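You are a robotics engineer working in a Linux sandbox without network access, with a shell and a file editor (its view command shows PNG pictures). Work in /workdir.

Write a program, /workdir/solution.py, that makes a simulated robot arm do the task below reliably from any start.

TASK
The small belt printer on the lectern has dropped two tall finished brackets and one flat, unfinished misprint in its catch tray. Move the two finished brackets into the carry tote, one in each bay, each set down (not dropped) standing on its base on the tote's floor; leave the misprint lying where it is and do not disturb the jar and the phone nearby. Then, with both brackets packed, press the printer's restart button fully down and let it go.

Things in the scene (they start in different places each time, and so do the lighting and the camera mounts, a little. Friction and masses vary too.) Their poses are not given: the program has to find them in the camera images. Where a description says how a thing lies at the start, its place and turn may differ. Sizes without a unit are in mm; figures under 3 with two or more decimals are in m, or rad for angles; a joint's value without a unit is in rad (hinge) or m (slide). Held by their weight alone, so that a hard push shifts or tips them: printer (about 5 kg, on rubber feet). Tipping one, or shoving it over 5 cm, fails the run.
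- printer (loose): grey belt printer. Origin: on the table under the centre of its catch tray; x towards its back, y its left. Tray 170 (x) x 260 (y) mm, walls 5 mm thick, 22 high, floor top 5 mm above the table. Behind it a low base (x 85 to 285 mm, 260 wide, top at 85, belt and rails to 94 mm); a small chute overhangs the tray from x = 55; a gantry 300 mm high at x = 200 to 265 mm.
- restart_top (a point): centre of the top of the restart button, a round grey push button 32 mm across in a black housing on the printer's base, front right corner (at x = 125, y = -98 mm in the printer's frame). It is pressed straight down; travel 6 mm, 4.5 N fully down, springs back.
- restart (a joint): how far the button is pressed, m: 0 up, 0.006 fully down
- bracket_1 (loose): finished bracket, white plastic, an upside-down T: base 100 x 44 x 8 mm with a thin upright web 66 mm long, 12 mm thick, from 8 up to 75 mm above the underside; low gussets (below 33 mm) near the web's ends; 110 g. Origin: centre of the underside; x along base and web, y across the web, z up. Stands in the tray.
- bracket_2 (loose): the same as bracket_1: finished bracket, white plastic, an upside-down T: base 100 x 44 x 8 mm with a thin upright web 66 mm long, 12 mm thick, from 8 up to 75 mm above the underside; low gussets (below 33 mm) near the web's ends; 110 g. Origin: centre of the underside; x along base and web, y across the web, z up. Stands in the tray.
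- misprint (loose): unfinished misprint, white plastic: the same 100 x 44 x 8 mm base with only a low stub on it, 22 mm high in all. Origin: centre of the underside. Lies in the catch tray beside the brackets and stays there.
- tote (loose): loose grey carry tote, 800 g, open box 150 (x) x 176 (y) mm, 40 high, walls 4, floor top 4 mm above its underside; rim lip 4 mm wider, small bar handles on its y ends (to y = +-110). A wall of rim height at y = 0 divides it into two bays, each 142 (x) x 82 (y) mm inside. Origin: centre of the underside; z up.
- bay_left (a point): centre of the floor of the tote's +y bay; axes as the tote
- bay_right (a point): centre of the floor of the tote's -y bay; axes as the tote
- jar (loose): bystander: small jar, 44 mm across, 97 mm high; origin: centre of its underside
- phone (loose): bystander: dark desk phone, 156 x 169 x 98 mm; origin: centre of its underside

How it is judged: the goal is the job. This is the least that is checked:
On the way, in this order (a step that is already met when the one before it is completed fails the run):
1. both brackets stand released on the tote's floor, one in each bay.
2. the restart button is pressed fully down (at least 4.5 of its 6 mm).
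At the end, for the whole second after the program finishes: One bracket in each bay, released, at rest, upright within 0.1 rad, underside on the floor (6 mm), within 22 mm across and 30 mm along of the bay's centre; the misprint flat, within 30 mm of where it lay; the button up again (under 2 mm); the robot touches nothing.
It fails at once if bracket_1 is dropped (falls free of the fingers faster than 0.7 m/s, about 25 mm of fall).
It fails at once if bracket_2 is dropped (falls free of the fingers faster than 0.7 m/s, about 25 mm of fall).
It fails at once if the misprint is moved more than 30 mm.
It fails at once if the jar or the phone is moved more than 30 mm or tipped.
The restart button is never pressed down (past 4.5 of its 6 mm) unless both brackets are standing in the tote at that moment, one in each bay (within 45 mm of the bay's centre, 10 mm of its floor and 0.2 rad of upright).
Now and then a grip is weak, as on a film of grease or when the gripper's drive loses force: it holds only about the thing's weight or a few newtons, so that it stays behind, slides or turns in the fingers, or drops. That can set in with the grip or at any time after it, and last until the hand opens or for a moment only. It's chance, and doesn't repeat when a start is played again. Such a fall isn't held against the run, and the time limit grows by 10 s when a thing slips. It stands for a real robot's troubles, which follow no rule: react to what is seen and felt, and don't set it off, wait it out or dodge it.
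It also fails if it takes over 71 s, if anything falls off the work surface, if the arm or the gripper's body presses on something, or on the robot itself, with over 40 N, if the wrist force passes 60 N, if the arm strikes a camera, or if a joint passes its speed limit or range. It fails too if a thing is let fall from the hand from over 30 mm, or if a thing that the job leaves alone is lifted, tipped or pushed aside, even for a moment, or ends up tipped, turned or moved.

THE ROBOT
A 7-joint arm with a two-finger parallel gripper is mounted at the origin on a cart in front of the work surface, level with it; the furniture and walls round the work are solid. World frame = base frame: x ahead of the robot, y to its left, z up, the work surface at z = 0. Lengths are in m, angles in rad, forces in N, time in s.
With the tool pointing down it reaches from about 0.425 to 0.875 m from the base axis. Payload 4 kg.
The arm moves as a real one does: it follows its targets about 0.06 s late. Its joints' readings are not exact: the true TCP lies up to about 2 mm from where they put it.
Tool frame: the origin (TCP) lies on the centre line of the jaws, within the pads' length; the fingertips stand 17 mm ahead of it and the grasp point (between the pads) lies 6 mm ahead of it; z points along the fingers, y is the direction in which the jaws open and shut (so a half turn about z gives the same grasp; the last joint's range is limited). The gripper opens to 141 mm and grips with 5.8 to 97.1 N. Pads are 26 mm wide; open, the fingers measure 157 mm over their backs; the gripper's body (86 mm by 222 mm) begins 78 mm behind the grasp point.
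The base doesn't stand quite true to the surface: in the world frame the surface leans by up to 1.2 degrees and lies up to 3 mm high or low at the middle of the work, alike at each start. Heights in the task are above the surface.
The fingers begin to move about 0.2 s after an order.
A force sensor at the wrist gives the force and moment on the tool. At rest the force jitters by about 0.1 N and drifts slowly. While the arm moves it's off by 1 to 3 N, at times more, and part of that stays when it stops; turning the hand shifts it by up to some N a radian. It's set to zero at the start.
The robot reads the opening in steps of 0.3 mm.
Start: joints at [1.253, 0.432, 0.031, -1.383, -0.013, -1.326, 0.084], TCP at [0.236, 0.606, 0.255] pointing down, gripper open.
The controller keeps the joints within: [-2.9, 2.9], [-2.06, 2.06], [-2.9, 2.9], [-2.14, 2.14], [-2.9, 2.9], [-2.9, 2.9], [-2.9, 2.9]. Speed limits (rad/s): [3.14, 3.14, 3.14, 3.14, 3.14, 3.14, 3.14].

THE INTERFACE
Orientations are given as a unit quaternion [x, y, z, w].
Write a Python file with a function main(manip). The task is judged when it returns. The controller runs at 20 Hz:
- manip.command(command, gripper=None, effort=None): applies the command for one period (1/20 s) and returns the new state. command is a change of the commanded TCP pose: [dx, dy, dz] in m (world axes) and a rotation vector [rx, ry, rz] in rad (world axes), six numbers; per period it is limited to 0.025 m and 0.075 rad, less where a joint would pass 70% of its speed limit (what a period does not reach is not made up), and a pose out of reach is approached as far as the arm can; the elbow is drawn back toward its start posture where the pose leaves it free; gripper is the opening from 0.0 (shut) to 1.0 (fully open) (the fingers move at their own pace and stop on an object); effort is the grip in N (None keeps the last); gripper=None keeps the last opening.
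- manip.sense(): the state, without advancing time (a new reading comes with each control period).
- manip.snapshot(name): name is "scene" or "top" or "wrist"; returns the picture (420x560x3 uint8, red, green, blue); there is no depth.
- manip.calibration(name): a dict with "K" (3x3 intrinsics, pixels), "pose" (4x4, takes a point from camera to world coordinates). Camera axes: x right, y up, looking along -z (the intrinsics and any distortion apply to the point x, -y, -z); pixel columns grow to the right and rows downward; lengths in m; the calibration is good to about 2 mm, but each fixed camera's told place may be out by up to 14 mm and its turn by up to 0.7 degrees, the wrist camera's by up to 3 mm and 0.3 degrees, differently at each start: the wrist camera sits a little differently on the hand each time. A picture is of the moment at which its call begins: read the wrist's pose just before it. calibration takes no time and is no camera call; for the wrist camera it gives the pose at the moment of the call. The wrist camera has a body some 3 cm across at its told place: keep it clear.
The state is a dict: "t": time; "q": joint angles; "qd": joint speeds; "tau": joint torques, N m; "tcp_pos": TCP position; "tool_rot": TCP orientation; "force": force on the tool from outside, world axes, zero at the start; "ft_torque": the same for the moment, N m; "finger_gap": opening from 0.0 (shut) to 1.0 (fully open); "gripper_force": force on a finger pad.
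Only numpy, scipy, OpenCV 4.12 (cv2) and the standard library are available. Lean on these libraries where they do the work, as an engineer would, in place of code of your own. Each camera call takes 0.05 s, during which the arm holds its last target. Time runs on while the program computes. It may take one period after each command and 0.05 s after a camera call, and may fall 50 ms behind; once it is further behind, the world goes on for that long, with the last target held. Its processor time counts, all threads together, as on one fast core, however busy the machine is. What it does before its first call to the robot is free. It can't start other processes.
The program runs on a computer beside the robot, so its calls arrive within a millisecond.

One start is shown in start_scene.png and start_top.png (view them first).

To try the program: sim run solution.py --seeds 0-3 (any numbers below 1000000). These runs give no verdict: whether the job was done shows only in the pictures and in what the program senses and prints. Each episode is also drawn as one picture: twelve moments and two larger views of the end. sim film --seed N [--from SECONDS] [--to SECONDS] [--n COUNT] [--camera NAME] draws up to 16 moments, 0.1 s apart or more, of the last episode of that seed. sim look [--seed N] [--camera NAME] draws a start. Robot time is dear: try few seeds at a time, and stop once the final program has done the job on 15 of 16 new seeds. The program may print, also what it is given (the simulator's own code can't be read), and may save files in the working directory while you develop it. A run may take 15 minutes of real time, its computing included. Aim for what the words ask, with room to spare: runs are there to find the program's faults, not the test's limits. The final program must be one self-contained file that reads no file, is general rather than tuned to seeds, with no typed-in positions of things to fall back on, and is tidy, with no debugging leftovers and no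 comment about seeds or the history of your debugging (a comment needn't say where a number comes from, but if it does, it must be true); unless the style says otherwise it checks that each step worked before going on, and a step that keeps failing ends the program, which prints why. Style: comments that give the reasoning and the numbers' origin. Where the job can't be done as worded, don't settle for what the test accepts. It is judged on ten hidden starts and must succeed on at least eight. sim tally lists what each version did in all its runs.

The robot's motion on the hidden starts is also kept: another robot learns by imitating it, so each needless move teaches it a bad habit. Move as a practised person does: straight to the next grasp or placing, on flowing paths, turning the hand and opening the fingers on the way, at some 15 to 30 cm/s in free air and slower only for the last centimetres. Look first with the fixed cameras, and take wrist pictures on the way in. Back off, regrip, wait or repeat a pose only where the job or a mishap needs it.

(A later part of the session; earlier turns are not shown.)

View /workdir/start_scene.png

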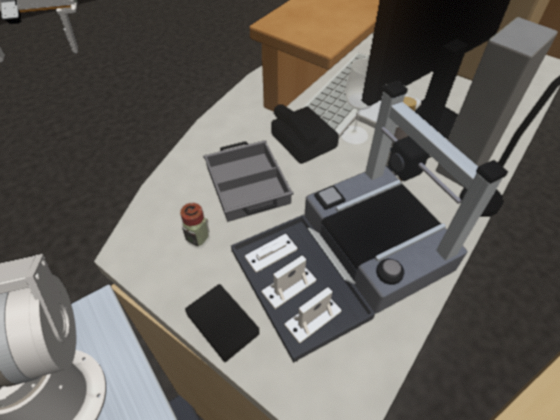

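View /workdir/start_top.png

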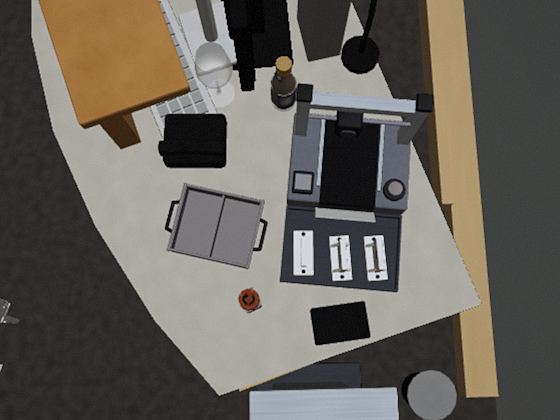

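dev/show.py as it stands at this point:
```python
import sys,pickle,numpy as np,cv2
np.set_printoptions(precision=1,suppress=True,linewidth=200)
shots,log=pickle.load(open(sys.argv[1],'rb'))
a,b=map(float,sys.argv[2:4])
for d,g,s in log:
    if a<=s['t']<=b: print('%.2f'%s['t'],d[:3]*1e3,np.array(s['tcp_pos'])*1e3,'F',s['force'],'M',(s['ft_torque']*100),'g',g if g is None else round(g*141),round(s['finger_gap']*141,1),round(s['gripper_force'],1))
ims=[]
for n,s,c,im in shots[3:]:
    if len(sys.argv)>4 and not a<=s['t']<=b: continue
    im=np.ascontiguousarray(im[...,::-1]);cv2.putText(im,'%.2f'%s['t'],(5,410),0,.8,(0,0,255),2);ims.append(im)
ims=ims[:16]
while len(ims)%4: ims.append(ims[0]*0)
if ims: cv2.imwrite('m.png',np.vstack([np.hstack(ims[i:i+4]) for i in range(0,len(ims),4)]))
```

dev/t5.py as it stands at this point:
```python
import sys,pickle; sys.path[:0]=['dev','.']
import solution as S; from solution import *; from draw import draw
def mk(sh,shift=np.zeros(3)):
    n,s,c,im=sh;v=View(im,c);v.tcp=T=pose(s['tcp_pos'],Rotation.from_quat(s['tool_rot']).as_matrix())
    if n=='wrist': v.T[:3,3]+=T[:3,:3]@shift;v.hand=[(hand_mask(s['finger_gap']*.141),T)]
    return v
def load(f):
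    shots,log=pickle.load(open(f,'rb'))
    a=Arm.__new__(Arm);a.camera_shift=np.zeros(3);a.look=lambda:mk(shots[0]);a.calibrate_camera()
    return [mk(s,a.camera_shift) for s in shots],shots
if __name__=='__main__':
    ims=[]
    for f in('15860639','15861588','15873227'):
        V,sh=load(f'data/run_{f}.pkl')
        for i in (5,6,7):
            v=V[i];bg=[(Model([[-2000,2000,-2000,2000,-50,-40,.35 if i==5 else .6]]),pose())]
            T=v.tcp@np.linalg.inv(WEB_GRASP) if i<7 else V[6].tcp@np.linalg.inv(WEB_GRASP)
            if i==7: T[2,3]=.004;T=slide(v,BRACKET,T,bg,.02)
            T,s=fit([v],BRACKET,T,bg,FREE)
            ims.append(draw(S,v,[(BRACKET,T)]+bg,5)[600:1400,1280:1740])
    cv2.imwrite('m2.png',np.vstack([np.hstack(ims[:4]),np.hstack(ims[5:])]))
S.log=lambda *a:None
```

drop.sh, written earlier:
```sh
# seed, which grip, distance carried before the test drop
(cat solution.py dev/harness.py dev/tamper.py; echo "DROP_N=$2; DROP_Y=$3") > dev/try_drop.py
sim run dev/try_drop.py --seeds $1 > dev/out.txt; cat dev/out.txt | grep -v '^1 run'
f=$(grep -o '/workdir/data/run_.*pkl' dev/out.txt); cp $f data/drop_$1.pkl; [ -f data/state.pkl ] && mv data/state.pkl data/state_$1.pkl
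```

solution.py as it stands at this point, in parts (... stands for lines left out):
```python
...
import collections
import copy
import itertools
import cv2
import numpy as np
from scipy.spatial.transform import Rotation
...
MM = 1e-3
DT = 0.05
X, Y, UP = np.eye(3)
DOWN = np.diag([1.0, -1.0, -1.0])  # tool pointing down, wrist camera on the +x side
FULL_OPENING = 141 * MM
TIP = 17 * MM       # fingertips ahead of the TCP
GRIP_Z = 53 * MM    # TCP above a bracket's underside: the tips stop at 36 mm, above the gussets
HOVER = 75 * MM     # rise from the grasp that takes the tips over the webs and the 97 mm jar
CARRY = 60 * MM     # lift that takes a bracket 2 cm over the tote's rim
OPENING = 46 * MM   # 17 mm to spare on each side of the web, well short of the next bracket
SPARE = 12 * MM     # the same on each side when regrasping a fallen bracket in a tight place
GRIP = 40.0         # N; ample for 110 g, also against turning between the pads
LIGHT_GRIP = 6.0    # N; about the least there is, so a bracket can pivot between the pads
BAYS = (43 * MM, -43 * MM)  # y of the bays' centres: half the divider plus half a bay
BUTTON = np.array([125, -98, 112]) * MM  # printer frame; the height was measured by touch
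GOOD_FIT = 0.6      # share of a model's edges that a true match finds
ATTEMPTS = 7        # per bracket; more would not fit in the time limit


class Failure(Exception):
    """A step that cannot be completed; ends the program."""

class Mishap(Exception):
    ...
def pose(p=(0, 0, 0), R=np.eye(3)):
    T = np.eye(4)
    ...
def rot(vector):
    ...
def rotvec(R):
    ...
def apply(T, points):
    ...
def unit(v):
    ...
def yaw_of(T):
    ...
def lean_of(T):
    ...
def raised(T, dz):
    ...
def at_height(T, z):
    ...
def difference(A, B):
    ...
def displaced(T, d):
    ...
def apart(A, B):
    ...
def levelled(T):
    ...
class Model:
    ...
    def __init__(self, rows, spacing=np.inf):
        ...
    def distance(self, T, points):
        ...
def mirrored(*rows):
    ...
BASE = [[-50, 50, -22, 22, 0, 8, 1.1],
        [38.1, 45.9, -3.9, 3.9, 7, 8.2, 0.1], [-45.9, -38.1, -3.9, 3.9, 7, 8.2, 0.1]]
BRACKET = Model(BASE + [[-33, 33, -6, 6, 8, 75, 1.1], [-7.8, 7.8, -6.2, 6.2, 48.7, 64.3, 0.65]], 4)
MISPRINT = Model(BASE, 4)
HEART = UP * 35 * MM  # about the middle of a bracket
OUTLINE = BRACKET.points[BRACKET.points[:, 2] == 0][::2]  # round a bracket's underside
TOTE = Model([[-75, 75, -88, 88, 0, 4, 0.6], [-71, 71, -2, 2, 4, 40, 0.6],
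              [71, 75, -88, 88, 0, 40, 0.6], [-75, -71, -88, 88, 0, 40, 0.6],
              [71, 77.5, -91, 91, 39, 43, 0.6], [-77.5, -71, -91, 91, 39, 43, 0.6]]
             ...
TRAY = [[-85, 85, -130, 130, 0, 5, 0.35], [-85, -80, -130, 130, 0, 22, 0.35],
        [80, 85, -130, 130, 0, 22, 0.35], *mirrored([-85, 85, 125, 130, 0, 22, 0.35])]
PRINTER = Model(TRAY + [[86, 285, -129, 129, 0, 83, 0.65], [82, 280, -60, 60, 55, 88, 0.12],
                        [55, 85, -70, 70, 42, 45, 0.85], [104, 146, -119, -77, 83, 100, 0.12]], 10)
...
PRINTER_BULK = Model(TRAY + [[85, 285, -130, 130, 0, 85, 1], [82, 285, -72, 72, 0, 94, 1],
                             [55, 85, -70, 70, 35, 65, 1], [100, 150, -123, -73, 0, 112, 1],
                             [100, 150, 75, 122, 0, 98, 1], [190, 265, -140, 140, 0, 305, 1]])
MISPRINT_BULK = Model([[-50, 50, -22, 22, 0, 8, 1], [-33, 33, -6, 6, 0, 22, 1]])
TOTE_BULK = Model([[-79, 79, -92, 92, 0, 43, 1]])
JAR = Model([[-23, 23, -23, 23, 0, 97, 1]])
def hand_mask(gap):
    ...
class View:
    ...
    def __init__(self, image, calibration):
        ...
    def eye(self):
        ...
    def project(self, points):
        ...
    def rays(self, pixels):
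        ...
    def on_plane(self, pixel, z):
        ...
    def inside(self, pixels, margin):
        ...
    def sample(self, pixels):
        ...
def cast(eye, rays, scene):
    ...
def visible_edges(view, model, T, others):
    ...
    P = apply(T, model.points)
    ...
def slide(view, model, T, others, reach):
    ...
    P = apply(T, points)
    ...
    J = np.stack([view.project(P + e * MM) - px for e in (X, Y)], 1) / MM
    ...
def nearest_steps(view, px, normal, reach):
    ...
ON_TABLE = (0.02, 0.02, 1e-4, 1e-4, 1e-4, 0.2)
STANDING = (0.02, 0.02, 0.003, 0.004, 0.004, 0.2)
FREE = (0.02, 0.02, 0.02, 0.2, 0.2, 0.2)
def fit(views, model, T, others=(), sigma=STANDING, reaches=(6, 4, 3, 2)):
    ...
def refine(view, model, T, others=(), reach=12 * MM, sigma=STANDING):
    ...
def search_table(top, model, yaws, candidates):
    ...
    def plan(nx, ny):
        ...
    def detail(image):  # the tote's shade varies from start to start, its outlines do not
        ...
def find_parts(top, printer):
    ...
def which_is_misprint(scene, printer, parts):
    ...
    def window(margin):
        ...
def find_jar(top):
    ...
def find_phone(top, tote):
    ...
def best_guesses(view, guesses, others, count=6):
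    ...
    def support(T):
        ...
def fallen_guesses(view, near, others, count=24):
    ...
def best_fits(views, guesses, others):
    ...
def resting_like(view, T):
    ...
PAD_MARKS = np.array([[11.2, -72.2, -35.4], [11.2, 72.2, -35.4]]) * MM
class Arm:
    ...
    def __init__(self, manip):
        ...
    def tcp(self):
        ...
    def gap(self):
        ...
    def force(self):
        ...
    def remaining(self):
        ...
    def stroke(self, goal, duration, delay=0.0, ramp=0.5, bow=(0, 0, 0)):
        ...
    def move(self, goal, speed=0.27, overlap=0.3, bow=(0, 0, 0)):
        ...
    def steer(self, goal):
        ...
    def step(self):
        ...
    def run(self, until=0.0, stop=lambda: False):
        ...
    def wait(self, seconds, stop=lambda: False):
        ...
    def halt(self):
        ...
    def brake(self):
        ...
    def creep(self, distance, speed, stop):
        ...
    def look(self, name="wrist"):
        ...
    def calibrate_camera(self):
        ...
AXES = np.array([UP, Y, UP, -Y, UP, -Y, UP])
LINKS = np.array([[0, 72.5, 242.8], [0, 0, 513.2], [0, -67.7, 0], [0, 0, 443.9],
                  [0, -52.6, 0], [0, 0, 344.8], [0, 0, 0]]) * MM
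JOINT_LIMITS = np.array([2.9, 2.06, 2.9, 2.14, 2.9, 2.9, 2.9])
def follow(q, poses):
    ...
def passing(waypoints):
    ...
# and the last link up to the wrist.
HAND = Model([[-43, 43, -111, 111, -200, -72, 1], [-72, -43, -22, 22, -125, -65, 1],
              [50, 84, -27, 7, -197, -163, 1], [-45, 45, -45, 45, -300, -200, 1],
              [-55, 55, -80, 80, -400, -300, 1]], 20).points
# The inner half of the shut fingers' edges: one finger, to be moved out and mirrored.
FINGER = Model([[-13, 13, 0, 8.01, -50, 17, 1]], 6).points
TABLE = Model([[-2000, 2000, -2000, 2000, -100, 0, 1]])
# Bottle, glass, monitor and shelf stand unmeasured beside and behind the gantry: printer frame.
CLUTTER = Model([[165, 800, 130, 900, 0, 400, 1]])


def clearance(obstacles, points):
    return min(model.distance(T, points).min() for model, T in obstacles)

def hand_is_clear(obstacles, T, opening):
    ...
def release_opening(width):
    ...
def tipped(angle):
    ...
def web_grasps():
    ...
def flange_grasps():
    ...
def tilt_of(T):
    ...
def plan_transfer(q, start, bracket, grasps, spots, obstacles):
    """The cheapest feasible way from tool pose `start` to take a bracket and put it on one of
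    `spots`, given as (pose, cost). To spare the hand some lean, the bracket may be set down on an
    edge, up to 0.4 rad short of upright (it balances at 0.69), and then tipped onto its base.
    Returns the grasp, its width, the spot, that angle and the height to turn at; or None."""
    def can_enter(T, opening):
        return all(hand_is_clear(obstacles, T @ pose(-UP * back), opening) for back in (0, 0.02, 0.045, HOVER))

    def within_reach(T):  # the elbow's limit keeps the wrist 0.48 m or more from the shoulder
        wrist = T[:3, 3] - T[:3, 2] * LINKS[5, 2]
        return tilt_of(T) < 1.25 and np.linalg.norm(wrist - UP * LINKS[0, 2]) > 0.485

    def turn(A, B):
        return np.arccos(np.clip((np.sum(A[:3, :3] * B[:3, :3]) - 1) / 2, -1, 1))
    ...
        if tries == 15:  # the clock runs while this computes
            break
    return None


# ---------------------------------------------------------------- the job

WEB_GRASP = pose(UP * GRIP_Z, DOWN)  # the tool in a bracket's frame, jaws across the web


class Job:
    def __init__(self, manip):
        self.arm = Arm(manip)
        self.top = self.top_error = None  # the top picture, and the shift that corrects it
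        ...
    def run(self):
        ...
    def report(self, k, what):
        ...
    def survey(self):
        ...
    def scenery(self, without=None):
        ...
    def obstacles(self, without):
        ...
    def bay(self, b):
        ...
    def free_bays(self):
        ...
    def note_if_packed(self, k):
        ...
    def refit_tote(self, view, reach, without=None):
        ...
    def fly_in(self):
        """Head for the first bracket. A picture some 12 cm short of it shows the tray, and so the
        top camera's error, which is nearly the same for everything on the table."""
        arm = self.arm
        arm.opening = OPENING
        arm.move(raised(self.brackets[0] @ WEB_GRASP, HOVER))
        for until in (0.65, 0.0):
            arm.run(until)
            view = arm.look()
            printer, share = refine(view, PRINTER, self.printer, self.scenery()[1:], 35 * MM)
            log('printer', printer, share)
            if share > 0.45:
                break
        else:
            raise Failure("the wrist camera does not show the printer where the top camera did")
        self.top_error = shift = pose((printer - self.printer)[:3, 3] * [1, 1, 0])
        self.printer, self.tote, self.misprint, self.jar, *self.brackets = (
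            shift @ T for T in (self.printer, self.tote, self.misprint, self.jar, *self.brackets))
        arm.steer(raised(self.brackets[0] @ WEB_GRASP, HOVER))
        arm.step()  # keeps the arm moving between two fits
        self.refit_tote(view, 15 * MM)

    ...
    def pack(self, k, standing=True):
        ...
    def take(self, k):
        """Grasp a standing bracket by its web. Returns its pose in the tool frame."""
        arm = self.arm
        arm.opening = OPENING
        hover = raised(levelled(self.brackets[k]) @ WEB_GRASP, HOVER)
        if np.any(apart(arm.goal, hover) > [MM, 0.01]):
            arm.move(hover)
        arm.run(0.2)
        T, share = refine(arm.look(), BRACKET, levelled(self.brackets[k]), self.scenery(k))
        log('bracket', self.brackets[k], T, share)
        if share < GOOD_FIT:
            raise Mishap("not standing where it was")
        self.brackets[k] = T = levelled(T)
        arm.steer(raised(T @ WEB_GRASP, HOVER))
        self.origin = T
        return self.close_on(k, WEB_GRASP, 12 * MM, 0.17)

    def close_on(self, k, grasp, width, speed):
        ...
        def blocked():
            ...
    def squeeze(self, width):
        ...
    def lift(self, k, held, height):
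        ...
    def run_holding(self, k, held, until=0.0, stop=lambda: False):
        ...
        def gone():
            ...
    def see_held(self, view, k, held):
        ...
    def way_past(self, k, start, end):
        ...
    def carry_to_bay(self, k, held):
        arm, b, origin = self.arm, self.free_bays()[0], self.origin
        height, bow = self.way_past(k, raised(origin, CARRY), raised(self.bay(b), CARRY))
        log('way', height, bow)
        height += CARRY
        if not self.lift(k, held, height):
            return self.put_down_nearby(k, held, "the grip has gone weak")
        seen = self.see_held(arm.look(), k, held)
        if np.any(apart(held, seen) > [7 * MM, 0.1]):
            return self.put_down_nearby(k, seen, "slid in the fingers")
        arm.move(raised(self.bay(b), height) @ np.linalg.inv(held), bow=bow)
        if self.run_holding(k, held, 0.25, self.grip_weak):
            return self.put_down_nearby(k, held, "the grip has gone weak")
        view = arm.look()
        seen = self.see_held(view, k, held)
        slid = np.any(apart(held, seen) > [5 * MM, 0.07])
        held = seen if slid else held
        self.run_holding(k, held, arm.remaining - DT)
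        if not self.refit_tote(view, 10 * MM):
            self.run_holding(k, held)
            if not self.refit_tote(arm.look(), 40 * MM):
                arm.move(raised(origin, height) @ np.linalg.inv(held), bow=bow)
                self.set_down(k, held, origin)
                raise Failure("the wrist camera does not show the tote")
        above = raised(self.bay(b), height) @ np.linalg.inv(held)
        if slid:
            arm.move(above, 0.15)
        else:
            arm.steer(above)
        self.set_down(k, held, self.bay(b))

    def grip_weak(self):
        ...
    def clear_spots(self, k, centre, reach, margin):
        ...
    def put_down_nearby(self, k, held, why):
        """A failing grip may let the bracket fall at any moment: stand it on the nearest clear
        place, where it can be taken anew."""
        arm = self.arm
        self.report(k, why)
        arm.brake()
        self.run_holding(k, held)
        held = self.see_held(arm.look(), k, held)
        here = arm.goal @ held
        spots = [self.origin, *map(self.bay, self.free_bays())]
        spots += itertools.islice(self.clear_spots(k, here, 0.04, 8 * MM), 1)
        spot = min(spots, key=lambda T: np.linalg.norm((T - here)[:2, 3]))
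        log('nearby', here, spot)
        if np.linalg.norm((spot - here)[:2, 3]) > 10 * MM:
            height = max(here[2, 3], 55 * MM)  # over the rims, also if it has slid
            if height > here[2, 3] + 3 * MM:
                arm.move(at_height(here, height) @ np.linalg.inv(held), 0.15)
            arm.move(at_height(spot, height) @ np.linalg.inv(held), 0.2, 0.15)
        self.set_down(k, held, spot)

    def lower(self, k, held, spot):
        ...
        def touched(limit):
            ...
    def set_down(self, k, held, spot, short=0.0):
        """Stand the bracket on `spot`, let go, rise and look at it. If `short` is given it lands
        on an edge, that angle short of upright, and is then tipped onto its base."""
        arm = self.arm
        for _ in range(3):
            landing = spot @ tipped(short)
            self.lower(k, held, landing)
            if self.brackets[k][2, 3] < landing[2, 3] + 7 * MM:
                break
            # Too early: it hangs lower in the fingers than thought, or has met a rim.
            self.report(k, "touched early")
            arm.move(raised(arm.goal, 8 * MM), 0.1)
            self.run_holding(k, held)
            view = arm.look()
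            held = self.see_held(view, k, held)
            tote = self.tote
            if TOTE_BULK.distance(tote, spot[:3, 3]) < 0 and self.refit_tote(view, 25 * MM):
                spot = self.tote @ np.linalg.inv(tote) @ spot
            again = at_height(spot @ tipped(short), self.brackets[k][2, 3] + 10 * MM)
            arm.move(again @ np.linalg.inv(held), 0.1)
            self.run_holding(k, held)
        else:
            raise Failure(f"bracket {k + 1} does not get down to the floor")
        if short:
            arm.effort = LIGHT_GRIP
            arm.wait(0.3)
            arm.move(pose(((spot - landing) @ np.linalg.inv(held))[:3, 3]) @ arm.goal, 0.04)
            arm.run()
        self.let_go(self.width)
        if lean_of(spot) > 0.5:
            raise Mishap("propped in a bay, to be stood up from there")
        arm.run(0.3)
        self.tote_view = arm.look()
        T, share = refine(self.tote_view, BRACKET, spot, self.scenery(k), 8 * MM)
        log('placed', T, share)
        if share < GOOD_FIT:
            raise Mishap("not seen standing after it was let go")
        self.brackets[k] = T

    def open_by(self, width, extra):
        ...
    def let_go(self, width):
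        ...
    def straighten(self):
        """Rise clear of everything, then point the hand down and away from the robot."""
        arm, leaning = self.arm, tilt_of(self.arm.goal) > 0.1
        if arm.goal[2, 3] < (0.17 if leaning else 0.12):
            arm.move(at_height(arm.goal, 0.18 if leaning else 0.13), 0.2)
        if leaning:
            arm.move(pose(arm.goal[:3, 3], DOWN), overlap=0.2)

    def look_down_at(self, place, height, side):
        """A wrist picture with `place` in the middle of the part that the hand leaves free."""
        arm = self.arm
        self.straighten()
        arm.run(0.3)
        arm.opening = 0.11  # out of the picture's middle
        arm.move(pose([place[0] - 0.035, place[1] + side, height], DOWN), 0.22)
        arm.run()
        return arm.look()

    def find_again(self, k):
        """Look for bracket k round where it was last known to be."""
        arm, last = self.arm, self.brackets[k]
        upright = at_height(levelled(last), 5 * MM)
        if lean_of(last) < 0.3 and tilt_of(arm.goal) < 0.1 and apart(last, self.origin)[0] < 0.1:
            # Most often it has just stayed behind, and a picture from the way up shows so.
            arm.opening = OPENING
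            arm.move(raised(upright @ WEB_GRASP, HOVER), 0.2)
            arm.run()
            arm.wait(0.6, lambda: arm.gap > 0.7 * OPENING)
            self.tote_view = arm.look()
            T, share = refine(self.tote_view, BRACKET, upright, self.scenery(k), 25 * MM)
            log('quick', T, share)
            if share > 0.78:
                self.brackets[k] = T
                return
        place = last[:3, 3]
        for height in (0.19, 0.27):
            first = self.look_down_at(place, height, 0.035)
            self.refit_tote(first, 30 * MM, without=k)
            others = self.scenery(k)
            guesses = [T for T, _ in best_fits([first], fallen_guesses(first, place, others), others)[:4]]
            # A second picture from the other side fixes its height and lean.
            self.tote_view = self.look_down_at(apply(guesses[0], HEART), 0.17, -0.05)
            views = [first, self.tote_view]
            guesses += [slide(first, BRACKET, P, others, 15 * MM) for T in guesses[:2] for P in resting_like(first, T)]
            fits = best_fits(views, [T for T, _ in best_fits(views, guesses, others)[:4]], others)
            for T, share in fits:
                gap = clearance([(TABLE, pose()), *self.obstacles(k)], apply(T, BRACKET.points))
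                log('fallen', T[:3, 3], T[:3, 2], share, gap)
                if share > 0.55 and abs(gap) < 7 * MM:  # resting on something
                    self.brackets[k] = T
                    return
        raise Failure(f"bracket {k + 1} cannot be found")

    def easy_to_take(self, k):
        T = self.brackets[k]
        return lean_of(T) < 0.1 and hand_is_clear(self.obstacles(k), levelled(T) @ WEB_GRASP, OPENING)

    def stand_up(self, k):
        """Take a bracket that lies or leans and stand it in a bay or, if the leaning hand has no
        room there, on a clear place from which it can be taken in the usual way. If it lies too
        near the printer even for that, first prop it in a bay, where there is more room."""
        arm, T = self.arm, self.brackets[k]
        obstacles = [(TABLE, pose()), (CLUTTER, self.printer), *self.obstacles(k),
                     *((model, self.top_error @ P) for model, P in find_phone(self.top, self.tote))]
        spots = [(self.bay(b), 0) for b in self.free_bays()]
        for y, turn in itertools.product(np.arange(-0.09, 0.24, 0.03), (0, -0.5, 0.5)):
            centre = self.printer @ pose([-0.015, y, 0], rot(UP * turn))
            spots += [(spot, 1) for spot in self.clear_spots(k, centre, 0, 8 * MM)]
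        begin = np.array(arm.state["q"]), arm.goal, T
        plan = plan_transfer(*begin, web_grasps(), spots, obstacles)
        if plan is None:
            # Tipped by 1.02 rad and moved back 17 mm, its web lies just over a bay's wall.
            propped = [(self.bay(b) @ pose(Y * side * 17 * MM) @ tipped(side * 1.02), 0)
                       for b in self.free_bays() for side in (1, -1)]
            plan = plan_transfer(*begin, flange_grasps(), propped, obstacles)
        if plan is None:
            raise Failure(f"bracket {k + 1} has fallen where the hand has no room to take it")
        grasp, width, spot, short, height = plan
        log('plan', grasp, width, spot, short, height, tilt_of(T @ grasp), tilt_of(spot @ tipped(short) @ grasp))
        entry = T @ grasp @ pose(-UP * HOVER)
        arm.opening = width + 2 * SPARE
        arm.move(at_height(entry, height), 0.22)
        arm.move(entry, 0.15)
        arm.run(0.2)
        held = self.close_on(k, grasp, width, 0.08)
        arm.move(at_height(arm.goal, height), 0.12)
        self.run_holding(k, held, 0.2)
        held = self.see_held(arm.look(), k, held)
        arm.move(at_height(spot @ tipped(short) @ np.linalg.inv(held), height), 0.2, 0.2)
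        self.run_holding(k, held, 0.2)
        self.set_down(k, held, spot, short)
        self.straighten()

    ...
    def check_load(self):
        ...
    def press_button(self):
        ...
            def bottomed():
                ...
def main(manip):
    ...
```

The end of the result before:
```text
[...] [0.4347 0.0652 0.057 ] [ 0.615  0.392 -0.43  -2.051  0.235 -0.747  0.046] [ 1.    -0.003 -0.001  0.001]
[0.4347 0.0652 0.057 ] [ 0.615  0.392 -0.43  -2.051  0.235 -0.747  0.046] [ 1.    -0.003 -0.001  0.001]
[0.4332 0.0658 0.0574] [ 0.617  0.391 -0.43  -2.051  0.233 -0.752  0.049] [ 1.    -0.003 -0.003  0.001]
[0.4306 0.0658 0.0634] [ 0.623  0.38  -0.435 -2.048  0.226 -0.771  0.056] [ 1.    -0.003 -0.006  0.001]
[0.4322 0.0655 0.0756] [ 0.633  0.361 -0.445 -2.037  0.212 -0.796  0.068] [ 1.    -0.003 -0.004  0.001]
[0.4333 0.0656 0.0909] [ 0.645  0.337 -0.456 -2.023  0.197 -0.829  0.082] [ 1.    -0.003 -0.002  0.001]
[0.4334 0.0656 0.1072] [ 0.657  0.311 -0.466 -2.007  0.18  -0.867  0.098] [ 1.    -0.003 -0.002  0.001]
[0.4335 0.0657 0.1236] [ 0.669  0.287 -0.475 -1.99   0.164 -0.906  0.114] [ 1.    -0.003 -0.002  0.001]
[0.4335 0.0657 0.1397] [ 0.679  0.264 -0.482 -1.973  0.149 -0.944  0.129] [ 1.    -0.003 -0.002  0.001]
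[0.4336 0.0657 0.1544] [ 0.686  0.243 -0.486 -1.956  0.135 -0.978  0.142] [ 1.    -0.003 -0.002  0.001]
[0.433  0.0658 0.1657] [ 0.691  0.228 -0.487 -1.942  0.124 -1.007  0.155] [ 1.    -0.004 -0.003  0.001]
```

```bash
cd /workdir; python3 - <<'E'
s=open('solution.py').read()
def R(a,b):
    global s
    assert s.count(a)==1,(a,s.count(a)); s=s.replace(a,b)
def between(a,b,new):
    global s
    i=s.index(a);j=s.index(b,i);s=s[:i]+new+s[j:]
between("WEB_GRASP = ","class Job",'''def web_grasp(T):
    """The tool in the frame of a bracket standing at T, jaws across the web. Close to the robot
    the hand pitches a little, so that the wrist stays where the arm can reach."""
    pitch = max(INNER_REACH - np.hypot(*T[:2, 3]), 0) / LINKS[5, 2]
    return pose(UP * GRIP_Z, rot(Y * pitch) @ DOWN)


def hover_over(T):
    return raised(levelled(T) @ web_grasp(T), HOVER)


''')
R("GOOD_FIT = ","INNER_REACH = 0.435  # from the base axis with the tool down; 1 cm short of the arm's limit\nGOOD_FIT = ")
s=s.replace("raised(self.brackets[0] @ WEB_GRASP, HOVER)","hover_over(self.brackets[0])")
R("raised(levelled(self.brackets[k]) @ WEB_GRASP, HOVER)","hover_over(self.brackets[k])")
R("arm.steer(raised(T @ WEB_GRASP, HOVER))","arm.steer(hover_over(T))")
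R("self.close_on(k, WEB_GRASP,","self.close_on(k, web_grasp(T),")
R("levelled(T) @ WEB_GRASP, OPENING)","levelled(T) @ web_grasp(T), OPENING)")
R(""" and tilt_of(arm.goal) < 0.1 and apart(last, self.origin)[0] < 0.1:
            # Most often it has just stayed behind, and a picture from the way up shows so.
""",""" and tilt_of(arm.goal) < 0.2:
            # Often it has stayed behind or landed on its base, and one picture from above shows so.
""")
R("arm.move(raised(upright @ WEB_GRASP, HOVER), 0.2)","hover = hover_over(upright)\n            arm.move(at_height(hover, max(hover[2, 3], arm.goal[2, 3])), 0.2)")
R("tilt_of(self.arm.goal) > 0.1","tilt_of(self.arm.goal) > 0.2")
R("""        arm.move(pose([place[0] - 0.035, place[1] + side, height], DOWN), 0.22)
""","""        xy = place[:2] + [-0.035, side]
        arm.move(pose([*xy * max(INNER_REACH / np.hypot(*xy), 1), height], DOWN), 0.22)
""")
R("0.48 m or more","0.45 m or more");R("> 0.485","> 0.45")
R("(CLUTTER, self.printer)","(CLUTTER, pose(self.printer[:3, 3]))")
R("# Bottle, glass, monitor and shelf stand unmeasured beside and behind the gantry: printer frame.","# Bottle, glass, monitor and shelf are not located. They stand left of the gantry and beyond,\n# so that whole corner, measured from the tray's centre in world axes, counts as taken.")
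R("[5 * MM, 0.07])","[8 * MM, 0.1])  # less is within what one picture can tell")
R("[7 * MM, 0.1]","[8 * MM, 0.1]")
R("landing[2, 3] + 7 * MM","landing[2, 3] + 10 * MM")
R("""        self.run_holding(k, held)
        held = self.see_held(arm.look(), k, held)
        here""","""        self.run_holding(k, held, DT)
        if not self.grip_weak():  # it holds again, so there is time to see how far it slid
            held = self.see_held(arm.look(), k, held)
        here""")
open('dev/src.py','w').write(s)
E
cat > dev/build.sh <<'E'
grep -v '^ *log(' dev/src.py > solution.py; cat dev/src.py dev/harness.py > dev/try.py
E
sed -i 's/cat solution.py/cat dev\/src.py/' dev/drop.sh; bash dev/build.sh; bash dev/drop.sh 8 1 0.05 | tail -n +8; bash dev/drop.sh 64 2 -0.0 | tail -n +2
```

```text
    way 0.0 [-0.0, 0.0, 0.0]
    held [0.1, -0.1, 54.2, 179.5, 0.5, -1.9] 0.905
    TEST DROP 5.55
    5.8 s, bracket 1: the grip has gone weak
    nearby [458.4, 187.0, 63.8, 0.0, 0.0, 11.9] [458.4, 157.0, -0.0, 0.0, 0.0, 11.9]
    6.1 s, bracket 1: slipped out of the fingers
    quick [476.4, 201.2, 5.0, -0.0, 0.0, 12.2] 0.308
    tote [483.1, 312.6, 0.4, 0.1, 0.0, 30.3] 0.975
    fallen [0.47, 0.15, 0.018] [0.039, -0.974, -0.221] 0.835 -0.006
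    plan [0.0, 27.0, 4.0, 90.0, 0.0, 0.0] 0.008 [458.1, 355.3, 23.3, 57.0, 15.5, 27.6] 0.0 0.15 0.223 0.551
    12.9 s, bracket 1: the fingers met something on the way in
    tote [483.5, 312.2, 1.2, 0.1, 0.0, 30.3] 0.901
    fallen [0.47, 0.152, 0.021] [0.049, -0.975, -0.218] 0.943 -0.002
    plan [0.0, 27.0, 4.0, 90.0, 0.0, 0.0] 0.008 [458.5, 354.9, 24.1, 57.0, 15.4, 27.6] 0.0 0.15 0.22 0.551
    held [0.8, -4.0, 24.8, -89.4, -0.2, -0.3] 0.842
    touch [458.5, 354.9, 24.1, 57.0, 15.4, 27.6] [458.6, 353.9, 22.1, 56.7, 15.7, 27.7]
    24.9 s, bracket 1: propped in a bay, to be stood up from there
    tote [481.6, 313.2, 0.4, 0.1, 0.0, 30.2] 0.922
    fallen [0.449, 0.415, 0.063] [-0.332, 0.15, -0.931] 0.9 -0.015
    fallen [0.456, 0.357, 0.023] [0.48, -0.833, 0.274] 0.799 -0.002
    plan [0.0, 27.0, 4.0, 90.0, 0.0, 0.0] 0.008 [456.8, 356.0, 23.2, 57.0, 15.4, 27.5] 0.0 0.15 0.278 0.551
    held [-0.0, -2.5, 29.7, -92.5, -1.1, -1.4] 0.862
    touch [456.8, 356.0, 23.2, 57.0, 15.4, 27.5] [456.7, 355.1, 19.8, 56.7, 15.8, 27.7]
    36.3 s, bracket 1: propped in a bay, to be stood up from there
    tote [481.6, 313.1, 0.4, 0.1, -0.0, 30.2] 0.917
    fallen [0.452, 0.361, 0.026] [0.485, -0.836, 0.257] 0.697 -0.001
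    plan [-3.4, 26.7, 4.0, 89.7, 9.0, 9.0] 0.008 [456.7, 355.9, 23.2, 57.0, 15.4, 27.5] 0.0 0.15 0.343 0.582
    held [-1.4, -3.7, 26.6, -88.9, -9.1, -9.2] 0.745
    touch [456.7, 355.9, 23.2, 57.0, 15.4, 27.5] [456.5, 355.0, 23.0, 56.9, 15.4, 27.4]
    48.4 s, bracket 1: propped in a bay, to be stood up from there
    tote [481.7, 313.2, 0.3, 0.1, -0.0, 30.2] 0.9
    fallen [0.453, 0.358, 0.026] [0.479, -0.834, 0.275] 0.703 -0.001
    plan [0.0, 27.0, 4.0, 90.0, 0.0, 0.0] 0.008 [456.8, 356.0, 23.2, 57.0, 15.4, 27.5] 0.0 0.15 0.279 0.551
    held [0.7, -3.8, 24.1, -89.8, 0.2, 0.5] 0.841
    touch [456.8, 356.0, 23.2, 57.0, 15.4, 27.5] [456.6, 355.1, 26.2, 56.9, 15.4, 27.4]
    60.5 s, bracket 1: propped in a bay, to be stood up from there
    tote [481.7, 313.1, 0.3, 0.1, -0.1, 30.2] 0.921
    fallen [0.458, 0.42, 0.062] [-0.314, 0.163, -0.935] 0.857 -0.016
    fallen [0.453, 0.357, 0.023] [0.487, -0.831, 0.268] 0.787 -0.002
    plan [0.0, 27.0, 4.0, 90.0, 0.0, 0.0] 0.008 [456.8, 355.9, 23.1, 57.0, 15.4, 27.5] 0.0 0.15 0.272 0.551
    held [0.7, -3.5, 25.5, -90.6, -1.2, -0.6] 0.809
    /workdir/data/run_17427505.pkl
seed 8 drawn, picture: /workdir/pics/film_31_8.png
  peaks (forces smoothed over 0.04 s; joint_speed as a share of its limit): {'wrist_N': 50.76, 'joint_speed': 0.21}
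  printed:
    jar 21.83
    printer [449.3, 3.8, -0.5, 0.0, 0.0, 17.8] 0.785
    tote [383.1, 289.8, -0.6, 0.1, 0.0, 31.7] 0.832
    bracket [429.6, -0.4, 5.0, 0.0, 0.0, 23.7] [429.8, -0.2, 4.5, 0.1, 0.0, 25.2] 0.867
    way 0.04 [0.023, 0.005, -0.0]
    4.7 s, bracket 1: weak grip at lift-off, gripping again
    TEST DROP 6.075
    6.3 s, bracket 1: the grip has gone weak
    nearby [429.8, -0.2, 28.5, -0.0, 0.0, 25.2] [429.8, -0.2, 4.5, 0.0, 0.0, 25.2]
    touch [429.8, -0.2, 4.5, 0.0, 0.0, 25.2] [429.1, -0.9, 27.1, -0.1, 0.2, 25.3]
    6.6 s, bracket 1: touched early
    held [-2.9, -0.5, 76.6, 179.8, -0.2, -3.1] 0.952
    touch [429.8, -0.2, 4.5, 0.0, 0.0, 25.2] [429.5, -1.9, 4.5, -0.2, 0.1, 25.2]
    placed [430.1, -1.5, 3.9, -0.0, -0.0, 25.4] 0.96
    bracket [430.1, -1.5, 3.9, -0.0, -0.0, 25.4] [429.9, -1.5, 3.7, -0.0, -0.0, 25.4] 1.0
    way 0.04 [0.023, 0.005, -0.0]
    held [2.0, -0.3, 53.6, 179.7, 0.1, -3.3] 0.906
    held [1.4, -0.3, 54.8, 179.7, 0.2, -2.8] 0.914
    tote [382.2, 289.4, -0.7, 0.1, -0.0, 31.6] 0.858
    touch [359.6, 326.0, 3.4, 0.0, 0.0, 31.6] [359.3, 325.0, 2.0, -0.1, 0.1, 31.7]
    placed [359.2, 325.9, 2.2, -0.0, -0.0, 31.9] 0.99
    bracket [457.1, -79.8, 5.0, 0.0, 0.0, 20.7] [456.7, -81.1, 4.6, 0.0, -0.0, 21.2] 0.931
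    way 0.04 [-0.0, -0.0, 0.0]
    held [1.9, -0.3, 53.4, 179.7, -0.2, -2.4] 0.85
    held [1.1, -0.4, 56.8, 179.9, -0.1, -2.0] 0.975
    tote [383.3, 289.6, -0.1, 0.1, -0.0, 31.8] 0.834
    touch [406.0, 253.0, 3.8, 0.0, 0.0, 31.8] [405.7, 252.0, 2.8, -0.1, 0.1, 31.9]
    placed [405.8, 253.1, 2.4, -0.0, -0.0, 32.2] 0.979
    check [359.0, 326.9, 2.2, -0.0, -0.0, 31.7] 0.872
    press [603.2, -49.9, 130.5, -175.1, -27.3, -18.4] [603.3, -50.8, 123.9, -175.3, -26.9, -18.3] 1.0 [[133.002, 132.231, 131.459, 130.696, 130.103, 129.42, 128.717, 128.006, 127.286, 126.564, 125.839, 125.112, 124.4, 124.199], [1.418, 1.136, 1.196, 2.051, 2.192, 3.157, 3.441, 4.225, 4.169, 4.461, 4.779, 5.264, 7.522, 11.588]]
    Both brackets are packed and the printer is restarted.
    /workdir/data/run_17480614.pkl
seed 64 drawn, picture: /workdir/pics/film_32_64.png
```

```bash
cd /workdir; python3 dev/show.py data/drop_64.pkl 4.5 7.0 | cut -c1-150; cat > dev/t13.py <<'E'
from t5 import *
np.set_printoptions(precision=2,suppress=True,linewidth=200)
V,sh=load('data/drop_8.pkl');J=Job.__new__(Job);k,J.printer,J.tote,J.misprint,J.jar,J.brackets,J.packed,J.top_error=pickle.load(open('data/state_8.pkl','rb'))
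J.tote=pose([.4816,.3131,0],J.tote[:3,:3]);oth=J.scenery(0)
ix=[i for i,s in enumerate(sh) if 25<s[1]['t']<32];print([sh[i][1]['t'] for i in ix]);vs=[V[i] for i in ix[:2]]
G=fallen_guesses(vs[0],np.array([.46,.35,0]),oth);F=best_fits(vs,G,oth)
F=best_fits(vs,[f[0] for f in F[:6]],oth)
for T,s in F: print(T[:3,3]*1e3,T[:3,2],s)
T=[T for T,s in F if T[2,2]>0][0]
cv2.imwrite('m.png',np.vstack([draw(S,v,[(BRACKET,T)]+oth)[:870] for v in vs]))
names=['table','clut','printer','tote','mis','jar','other','phone'];O=[(TABLE,pose()),(CLUTTER,pose(J.printer[:3,3])),*J.obstacles(k),*find_phone(V[1],J.tote)]
def why(H,w):
    f=FINGER+Y*w/2;a=[m.distance(T,apply(H,np.vstack([f,f*[1,-1,1]]))).min()-.002 for m,T in O];b=[m.distance(T,apply(H,HAND)).min()-.008 for m,T in O]
    return ','.join(['F'+names[i]+'%d'%(x*1e3) for i,x in enumerate(a) if x<0]+['H'+names[i]+'%d'%(x*1e3) for i,x in enumerate(b) if x<0]) or 'ok'
for g,w,c in web_grasps():
    H=T@g
    if w>.02 and tilt_of(H)<.7 and H[1,0]<0: print(g[:3,3]*1e3,round(tilt_of(H),2),why(H,w+.024),end=' | ')
E
python3 dev/t13.py
```

View /workdir/m.png

```text
4.53 [0.  0.  0.2] [429.7  -1.6  57.7] F [ 0.1 -0.1  0.1] M [-8.6 -4.8 -0.3] g 0 11.9 40.0
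4.58 [0.  0.  0.9] [429.7  -1.4  57.7] F [-0.  -0.5  0.4] M [-9.4 -4.9 -0.8] g 0 11.9 40.0
4.62 [0.  0.  1.9] [429.5  -0.9  57.7] F [ 0.7 -0.4 -0.9] M [ -2.  -17.1  -0. ] g 0 11.9 40.0
4.67 [0.  0.  3.1] [428.1  -0.1  58.3] F [ 0.1  0.3 -2.4] M [ 4.8 -5.6  0.6] g 0 11.9 22.5
4.72 [0.  0.  4.3] [426.4   0.2  60.7] F [-1.1  0.3 -2.1] M [ 5.6  1.9 -0.1] g 0 11.9 5.6
4.78 [ 0.   0.  -0.2] [426.1   0.1  64.6] F [-0.2 -0.1  1.2] M [-0.1  4.1 -0.8] g 0 11.9 4.4
4.83 [ 0.  0. -1.] [427.1   0.4  66. ] F [-0.4  0.3  0.2] M [-1.4  2.1  0. ] g 0 11.9 4.2
4.88 [ 0.   0.  -1.8] [428.    0.6  65.9] F [0.  0.9 0. ] M [ 5.3  1.4 -0.5] g 0 11.9 4.2
4.92 [ 0.   0.  -2.3] [428.5   0.7  65.8] F [-0.6  0.1  1.2] M [-1.   5.5  0. ] g 0 11.9 4.2
4.97 [ 0.   0.  -2.3] [429.4   0.9  64.6] F [-0.5  0.4  0.8] M [ 5.5  4.6 -0.3] g 0 11.9 4.2
5.03 [ 0.   0.  -1.8] [430.7   1.   63. ] F [0.4 0.9 0.3] M [8.3 2.4 0.4] g 0 11.9 4.2
5.08 [ 0.  0. -1.] [431.8   0.7  61.1] F [ 1.8  0.5 -1.4] M [  9.6 -14.5   0. ] g 0 11.9 4.2
5.12 [ 0.   0.  -0.2] [431.6   0.2  59.8] F [ 0.3  0.4 -0.4] M [10.6 -1.3 -0.2] g 0 11.9 4.2
5.17 [0. 0. 0.] [431.1  -0.3  59.2] F [ 0.2  0.2 -0.5] M [11.  -1.3 -0.4] g 46 11.9 4.2
5.22 [0. 0. 0.] [430.9  -0.8  58.9] F [ 0.2  0.3 -0. ] M [ 9.3 -1.7 -0.5] g 46 11.9 4.2
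5.28 [0. 0. 0.] [430.6  -1.2  58.7] F [ 0.4  0.5 -0.2] M [ 9.2 -3.3  0.5] g 46 11.9 4.2
5.33 [0. 0. 0.] [430.4  -1.5  58.5] F [0.4 0.4 0.1] M [ 7.9 -4.6 -0.3] g 46 11.9 4.2
5.38 [0. 0. 0.] [430.2  -1.8  58.3] F [ 0.2  0.2 -0.4] M [ 2.3 -2.2 -0.1] g 46 15.2 0.0
5.42 [0. 0. 0.] [430.   -2.1  58.1] F [-0.1 -0.1 -0.2] M [ 1.3 -3.  -0.6] g 46 20.8 0.0
5.47 [0. 0. 0.] [429.9  -2.4  58. ] F [-0.   0.2 -0.2] M [ 0.9 -2.7 -0.5] g 46 27.4 0.0
5.53 [0. 0. 0.] [429.8  -2.8  58. ] F [ 0.3  0.1 -0.1] M [ 1.1 -2.6 -0.1] g 46 34.3 0.0
5.58 [0. 0. 0.] [429.7  -3.2  57.9] F [ 0.4 -0.1  0.1] M [ 0.6 -2.5  0.6] g 0 41.3 0.0
5.62 [0. 0. 0.] [429.7  -3.6  57.8] F [ 0.1 -0.3 -0.1] M [ 1.5 -3.1 -0.5] g 0 44.3 0.0
5.67 [0. 0. 0.] [429.6  -3.7  57.8] F [-0.1 -0.1 -0.5] M [ 1.9 -3.1  0. ] g 0 45.4 0.0
5.72 [0. 0. 0.] [429.6  -3.5  57.8] F [-0.3  0.3  0.2] M [ 3.4 -4.1 -0.7] g 0 45.7 0.0
5.78 [0. 0. 0.] [429.6  -3.6  57.8] F [-0.2  0.3 -0.1] M [ 2.1 -2.3  0.5] g 0 42.9 0.0
5.83 [0. 0. 0.] [429.6  -3.7  57.8] F [-0.1  0.3 -0.3] M [ 0.4 -3.7 -0.8] g 0 37.1 0.0
5.88 [0. 0. 0.] [429.6  -3.7  57.8] F [-0.2  0.2 -0.1] M [ 2.6 -2.8 -0.9] g 0 30.5 0.0
5.92 [0. 0. 0.] [429.6  -3.7  57.8] F [-0.1  0.3 -0.2] M [ 0.6 -4.   0.1] g 0 23.5 0.0
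5.97 [0. 0. 0.] [429.6  -3.7  57.8] F [ 0.1  0.4 -0.2] M [ 2.1 -3.9  0.4] g 0 16.6 0.0
6.03 [0. 0. 0.] [429.6  -3.6  57.8] F [-0.2  0.3  0.2] M [-0.1 -1.  -0.2] g 0 11.9 40.0
6.08 [0.  0.  0.2] [429.6  -3.6  57.8] F [-0.4 -0.1 -0.2] M [-3.2 -0.8 -0.9] g 0 11.9 40.0
6.12 [0.  0.  0.9] [429.6  -3.6  57.8] F [-0.2  0.2  0.1] M [-1.8 -2.1 -0.4] g 16 11.9 40.0
6.17 [0.  0.  1.9] [429.4  -3.4  57.8] F [ 0.9 -0.4 -0.5] M [ -6.3 -19.1   0.8] g 16 11.9 40.0
6.22 [0.  0.  3.1] [427.8  -2.5  58.2] F [ 0.8 -0.3 -2.5] M [ 4.  -9.2  0.5] g 16 11.9 40.0
6.28 [0.  0.  4.3] [426.   -1.9  60.4] F [-0.3  0.4 -2.3] M [5.2 2.5 0.5] g 16 11.9 40.0
6.33 [0.  0.  5.4] [425.7  -1.8  64.8] F [-0.9  0.7 -0.7] M [ 2.4  0.6 -0.2] g 0 14.1 0.0
6.38 [0.  0.  4.1] [426.8  -1.8  70.5] F [-0.3  0.1  1.1] M [ 1.9 -0.1 -0.4] g 0 15.2 0.0
6.42 [0.  0.  2.7] [428.3  -1.7  75.6] F [ 0.5 -0.5  1. ] M [ 0.8 -8.9  0.4] g 0 15.8 0.0
6.47 [0. 0. 1.] [429.   -1.5  79. ] F [ 0.4 -0.1  0.6] M [-0.6 -4.4  0.3] g 0 15.8 0.0
6.53 [ 0.   0.  -1.7] [429.3  -1.   80.5] F [-0.1 -0.1  0.9] M [ 5.6  0.2 -0.5] g 0 13.0 0.1
6.58 [ 0.   0.  -3.1] [429.3  -0.7  80.3] F [-0.5 -0.6  4.1] M [-17.4   6.3  -0.2] g 0 11.9 40.0
6.62 [ 0.   0.  -3.9] [429.3  -0.7  80.1] F [-6.9  2.2 36.8] M [ 42.5 146.6  -4.5] g 0 11.9 40.0
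6.67 [0.  0.  0.2] [429.3  -0.7  79.9] F [-13.6   4.4  58. ] M [ 68.1 268.3 -25.3] g 0 11.9 40.0
6.72 [0.  0.  0.7] [429.6  -0.9  79.9] F [-10.2   4.4  48.5] M [ 83.3 224.6  -6.2] g 0 11.9 40.0
6.78 [0.  0.  1.4] [429.6  -0.8  79.9] F [-11.4   3.6  47.3] M [ 70.9 257.  -10.8] g 0 11.9 40.0
6.83 [0.  0.  1.7] [429.6  -0.8  80. ] F [-9.1  0.9 34.1] M [ 19.6 195.2 -10. ] g 0 11.9 40.0
6.88 [0.  0.  1.7] [429.9  -0.7  80.2] F [-3.5  0.2 17.5] M [-7.9 81.2 -1.3] g 0 11.9 40.0
6.92 [0.  0.  1.4] [429.9  -0.7  80.3] F [-0.6 -1.5  6.5] M [-46.6   2.6   1.2] g 0 11.9 40.0
6.97 [0.  0.  0.7] [430.1  -1.3  80.4] F [-0.5 -0.2  0.5] M [-0.4  3.3 -0.4] g 0 11.9 40.0
[27.4833, 29.225]
[455.77 357.    23.44] [ 0.48 -0.83  0.27] 0.8031914893617021
[455.76 357.01  23.42] [ 0.48 -0.83  0.27] 0.8026666666666666
[455.73 357.01  23.54] [ 0.48 -0.83  0.27] 0.8010471204188482
[455.73 356.99  23.5 ] [ 0.48 -0.83  0.27] 0.800524934383202
[455.73 356.98  23.44] [ 0.48 -0.83  0.27] 0.8
[456.21 357.13  24.02] [ 0.48 -0.83  0.29] 0.7699115044247787
[ 0.    3.76 45.37] 0.07 Ftote-3 | [ 0.    8.46 47.08] 0.07 Ftote-3 | [ 0.   13.16 48.79] 0.07 Ftote-3 | [ 0.    3.46 46.  ] 0.25 Ftote-3 | [ 0.    7.79 48.5 ] 0.25 Ftote-2 | [ 0.   12.12 51.  ] 0.25 Ftote-3 | [ 0.    3.06 46.57] 0.42 Ftote-3,Hclut-15 | [ 0.    6.89 49.79] 0.42 Ftote-3,Hclut-16 | [ 0.   10.72 53.  ] 0.42 Ftote-3,Hclut-17 | [ 0.    2.57 47.06] 0.59 Ftote-3,Hclut-43,Hphone-3 | [ 0.    5.79 50.89] 0.59 Ftote-3,Hclut-44,Hphone0 | [ 0.    9.   54.72] 0.59 Ftote-3,Hclut-45,Hphone-2 | [ 0.    3.76 55.37] 0.07 Ftote0 | [ 0.    8.46 57.08] 0.07 Ftote-1 | [ 0.   13.16 58.79] 0.07 Ftote-1 | [ 0.    3.46 56.  ] 0.25 Ftote-3 | [ 0.    7.79 58.5 ] 0.25 Ftote-1 | [ 0.   12.12 61.  ] 0.25 Ftote-1 | [ 0.    3.06 56.57] 0.42 Ftote-2,Hclut-19 | [ 0.    6.89 59.79] 0.42 Ftote-3,Hclut-20 | [ 0.   10.72 63.  ] 0.42 Ftote-1,Hclut-21 | [ 0.    2.57 57.06] 0.59 Ftote-2,Hclut-48,Hphone-4 | [ 0.    5.79 60.89] 0.59 Ftote-3,Hclut-49,Hphone-5 | [ 0.    9.   64.72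] 0.59 Ftote-2,Hclut-50,Hphone-7 | [ 0.    3.76 63.37] 0.07 Ftote-2 | [ 0.    8.46 65.08] 0.07 Ftote-2 | [ 0.   13.16 66.79] 0.07 Ftote-2 | [ 0.    3.46 64.  ] 0.25 Ftote-1 | [ 0.    7.79 66.5 ] 0.25 Ftote-1 | [ 0.   12.12 69.  ] 0.25 Ftote-2 | [ 0.    3.06 64.57] 0.42 Ftote-3,Hclut-23,Hphone-1 | [ 0.    6.89 67.79] 0.42 Ftote-1,Hclut-24 | [ 0.   10.72 71.  ] 0.42 Ftote0,Hclut-21 | [ 0.    2.57 65.06] 0.59 Ftote-2,Hclut-49,Hphone-8 | [ 0.    5.79 68.89] 0.59 Ftote-2,Hclut-48,Hphone-9 | [ 0.    9.   72.72] 0.59 Hclut-49,Hphone-8 |
```

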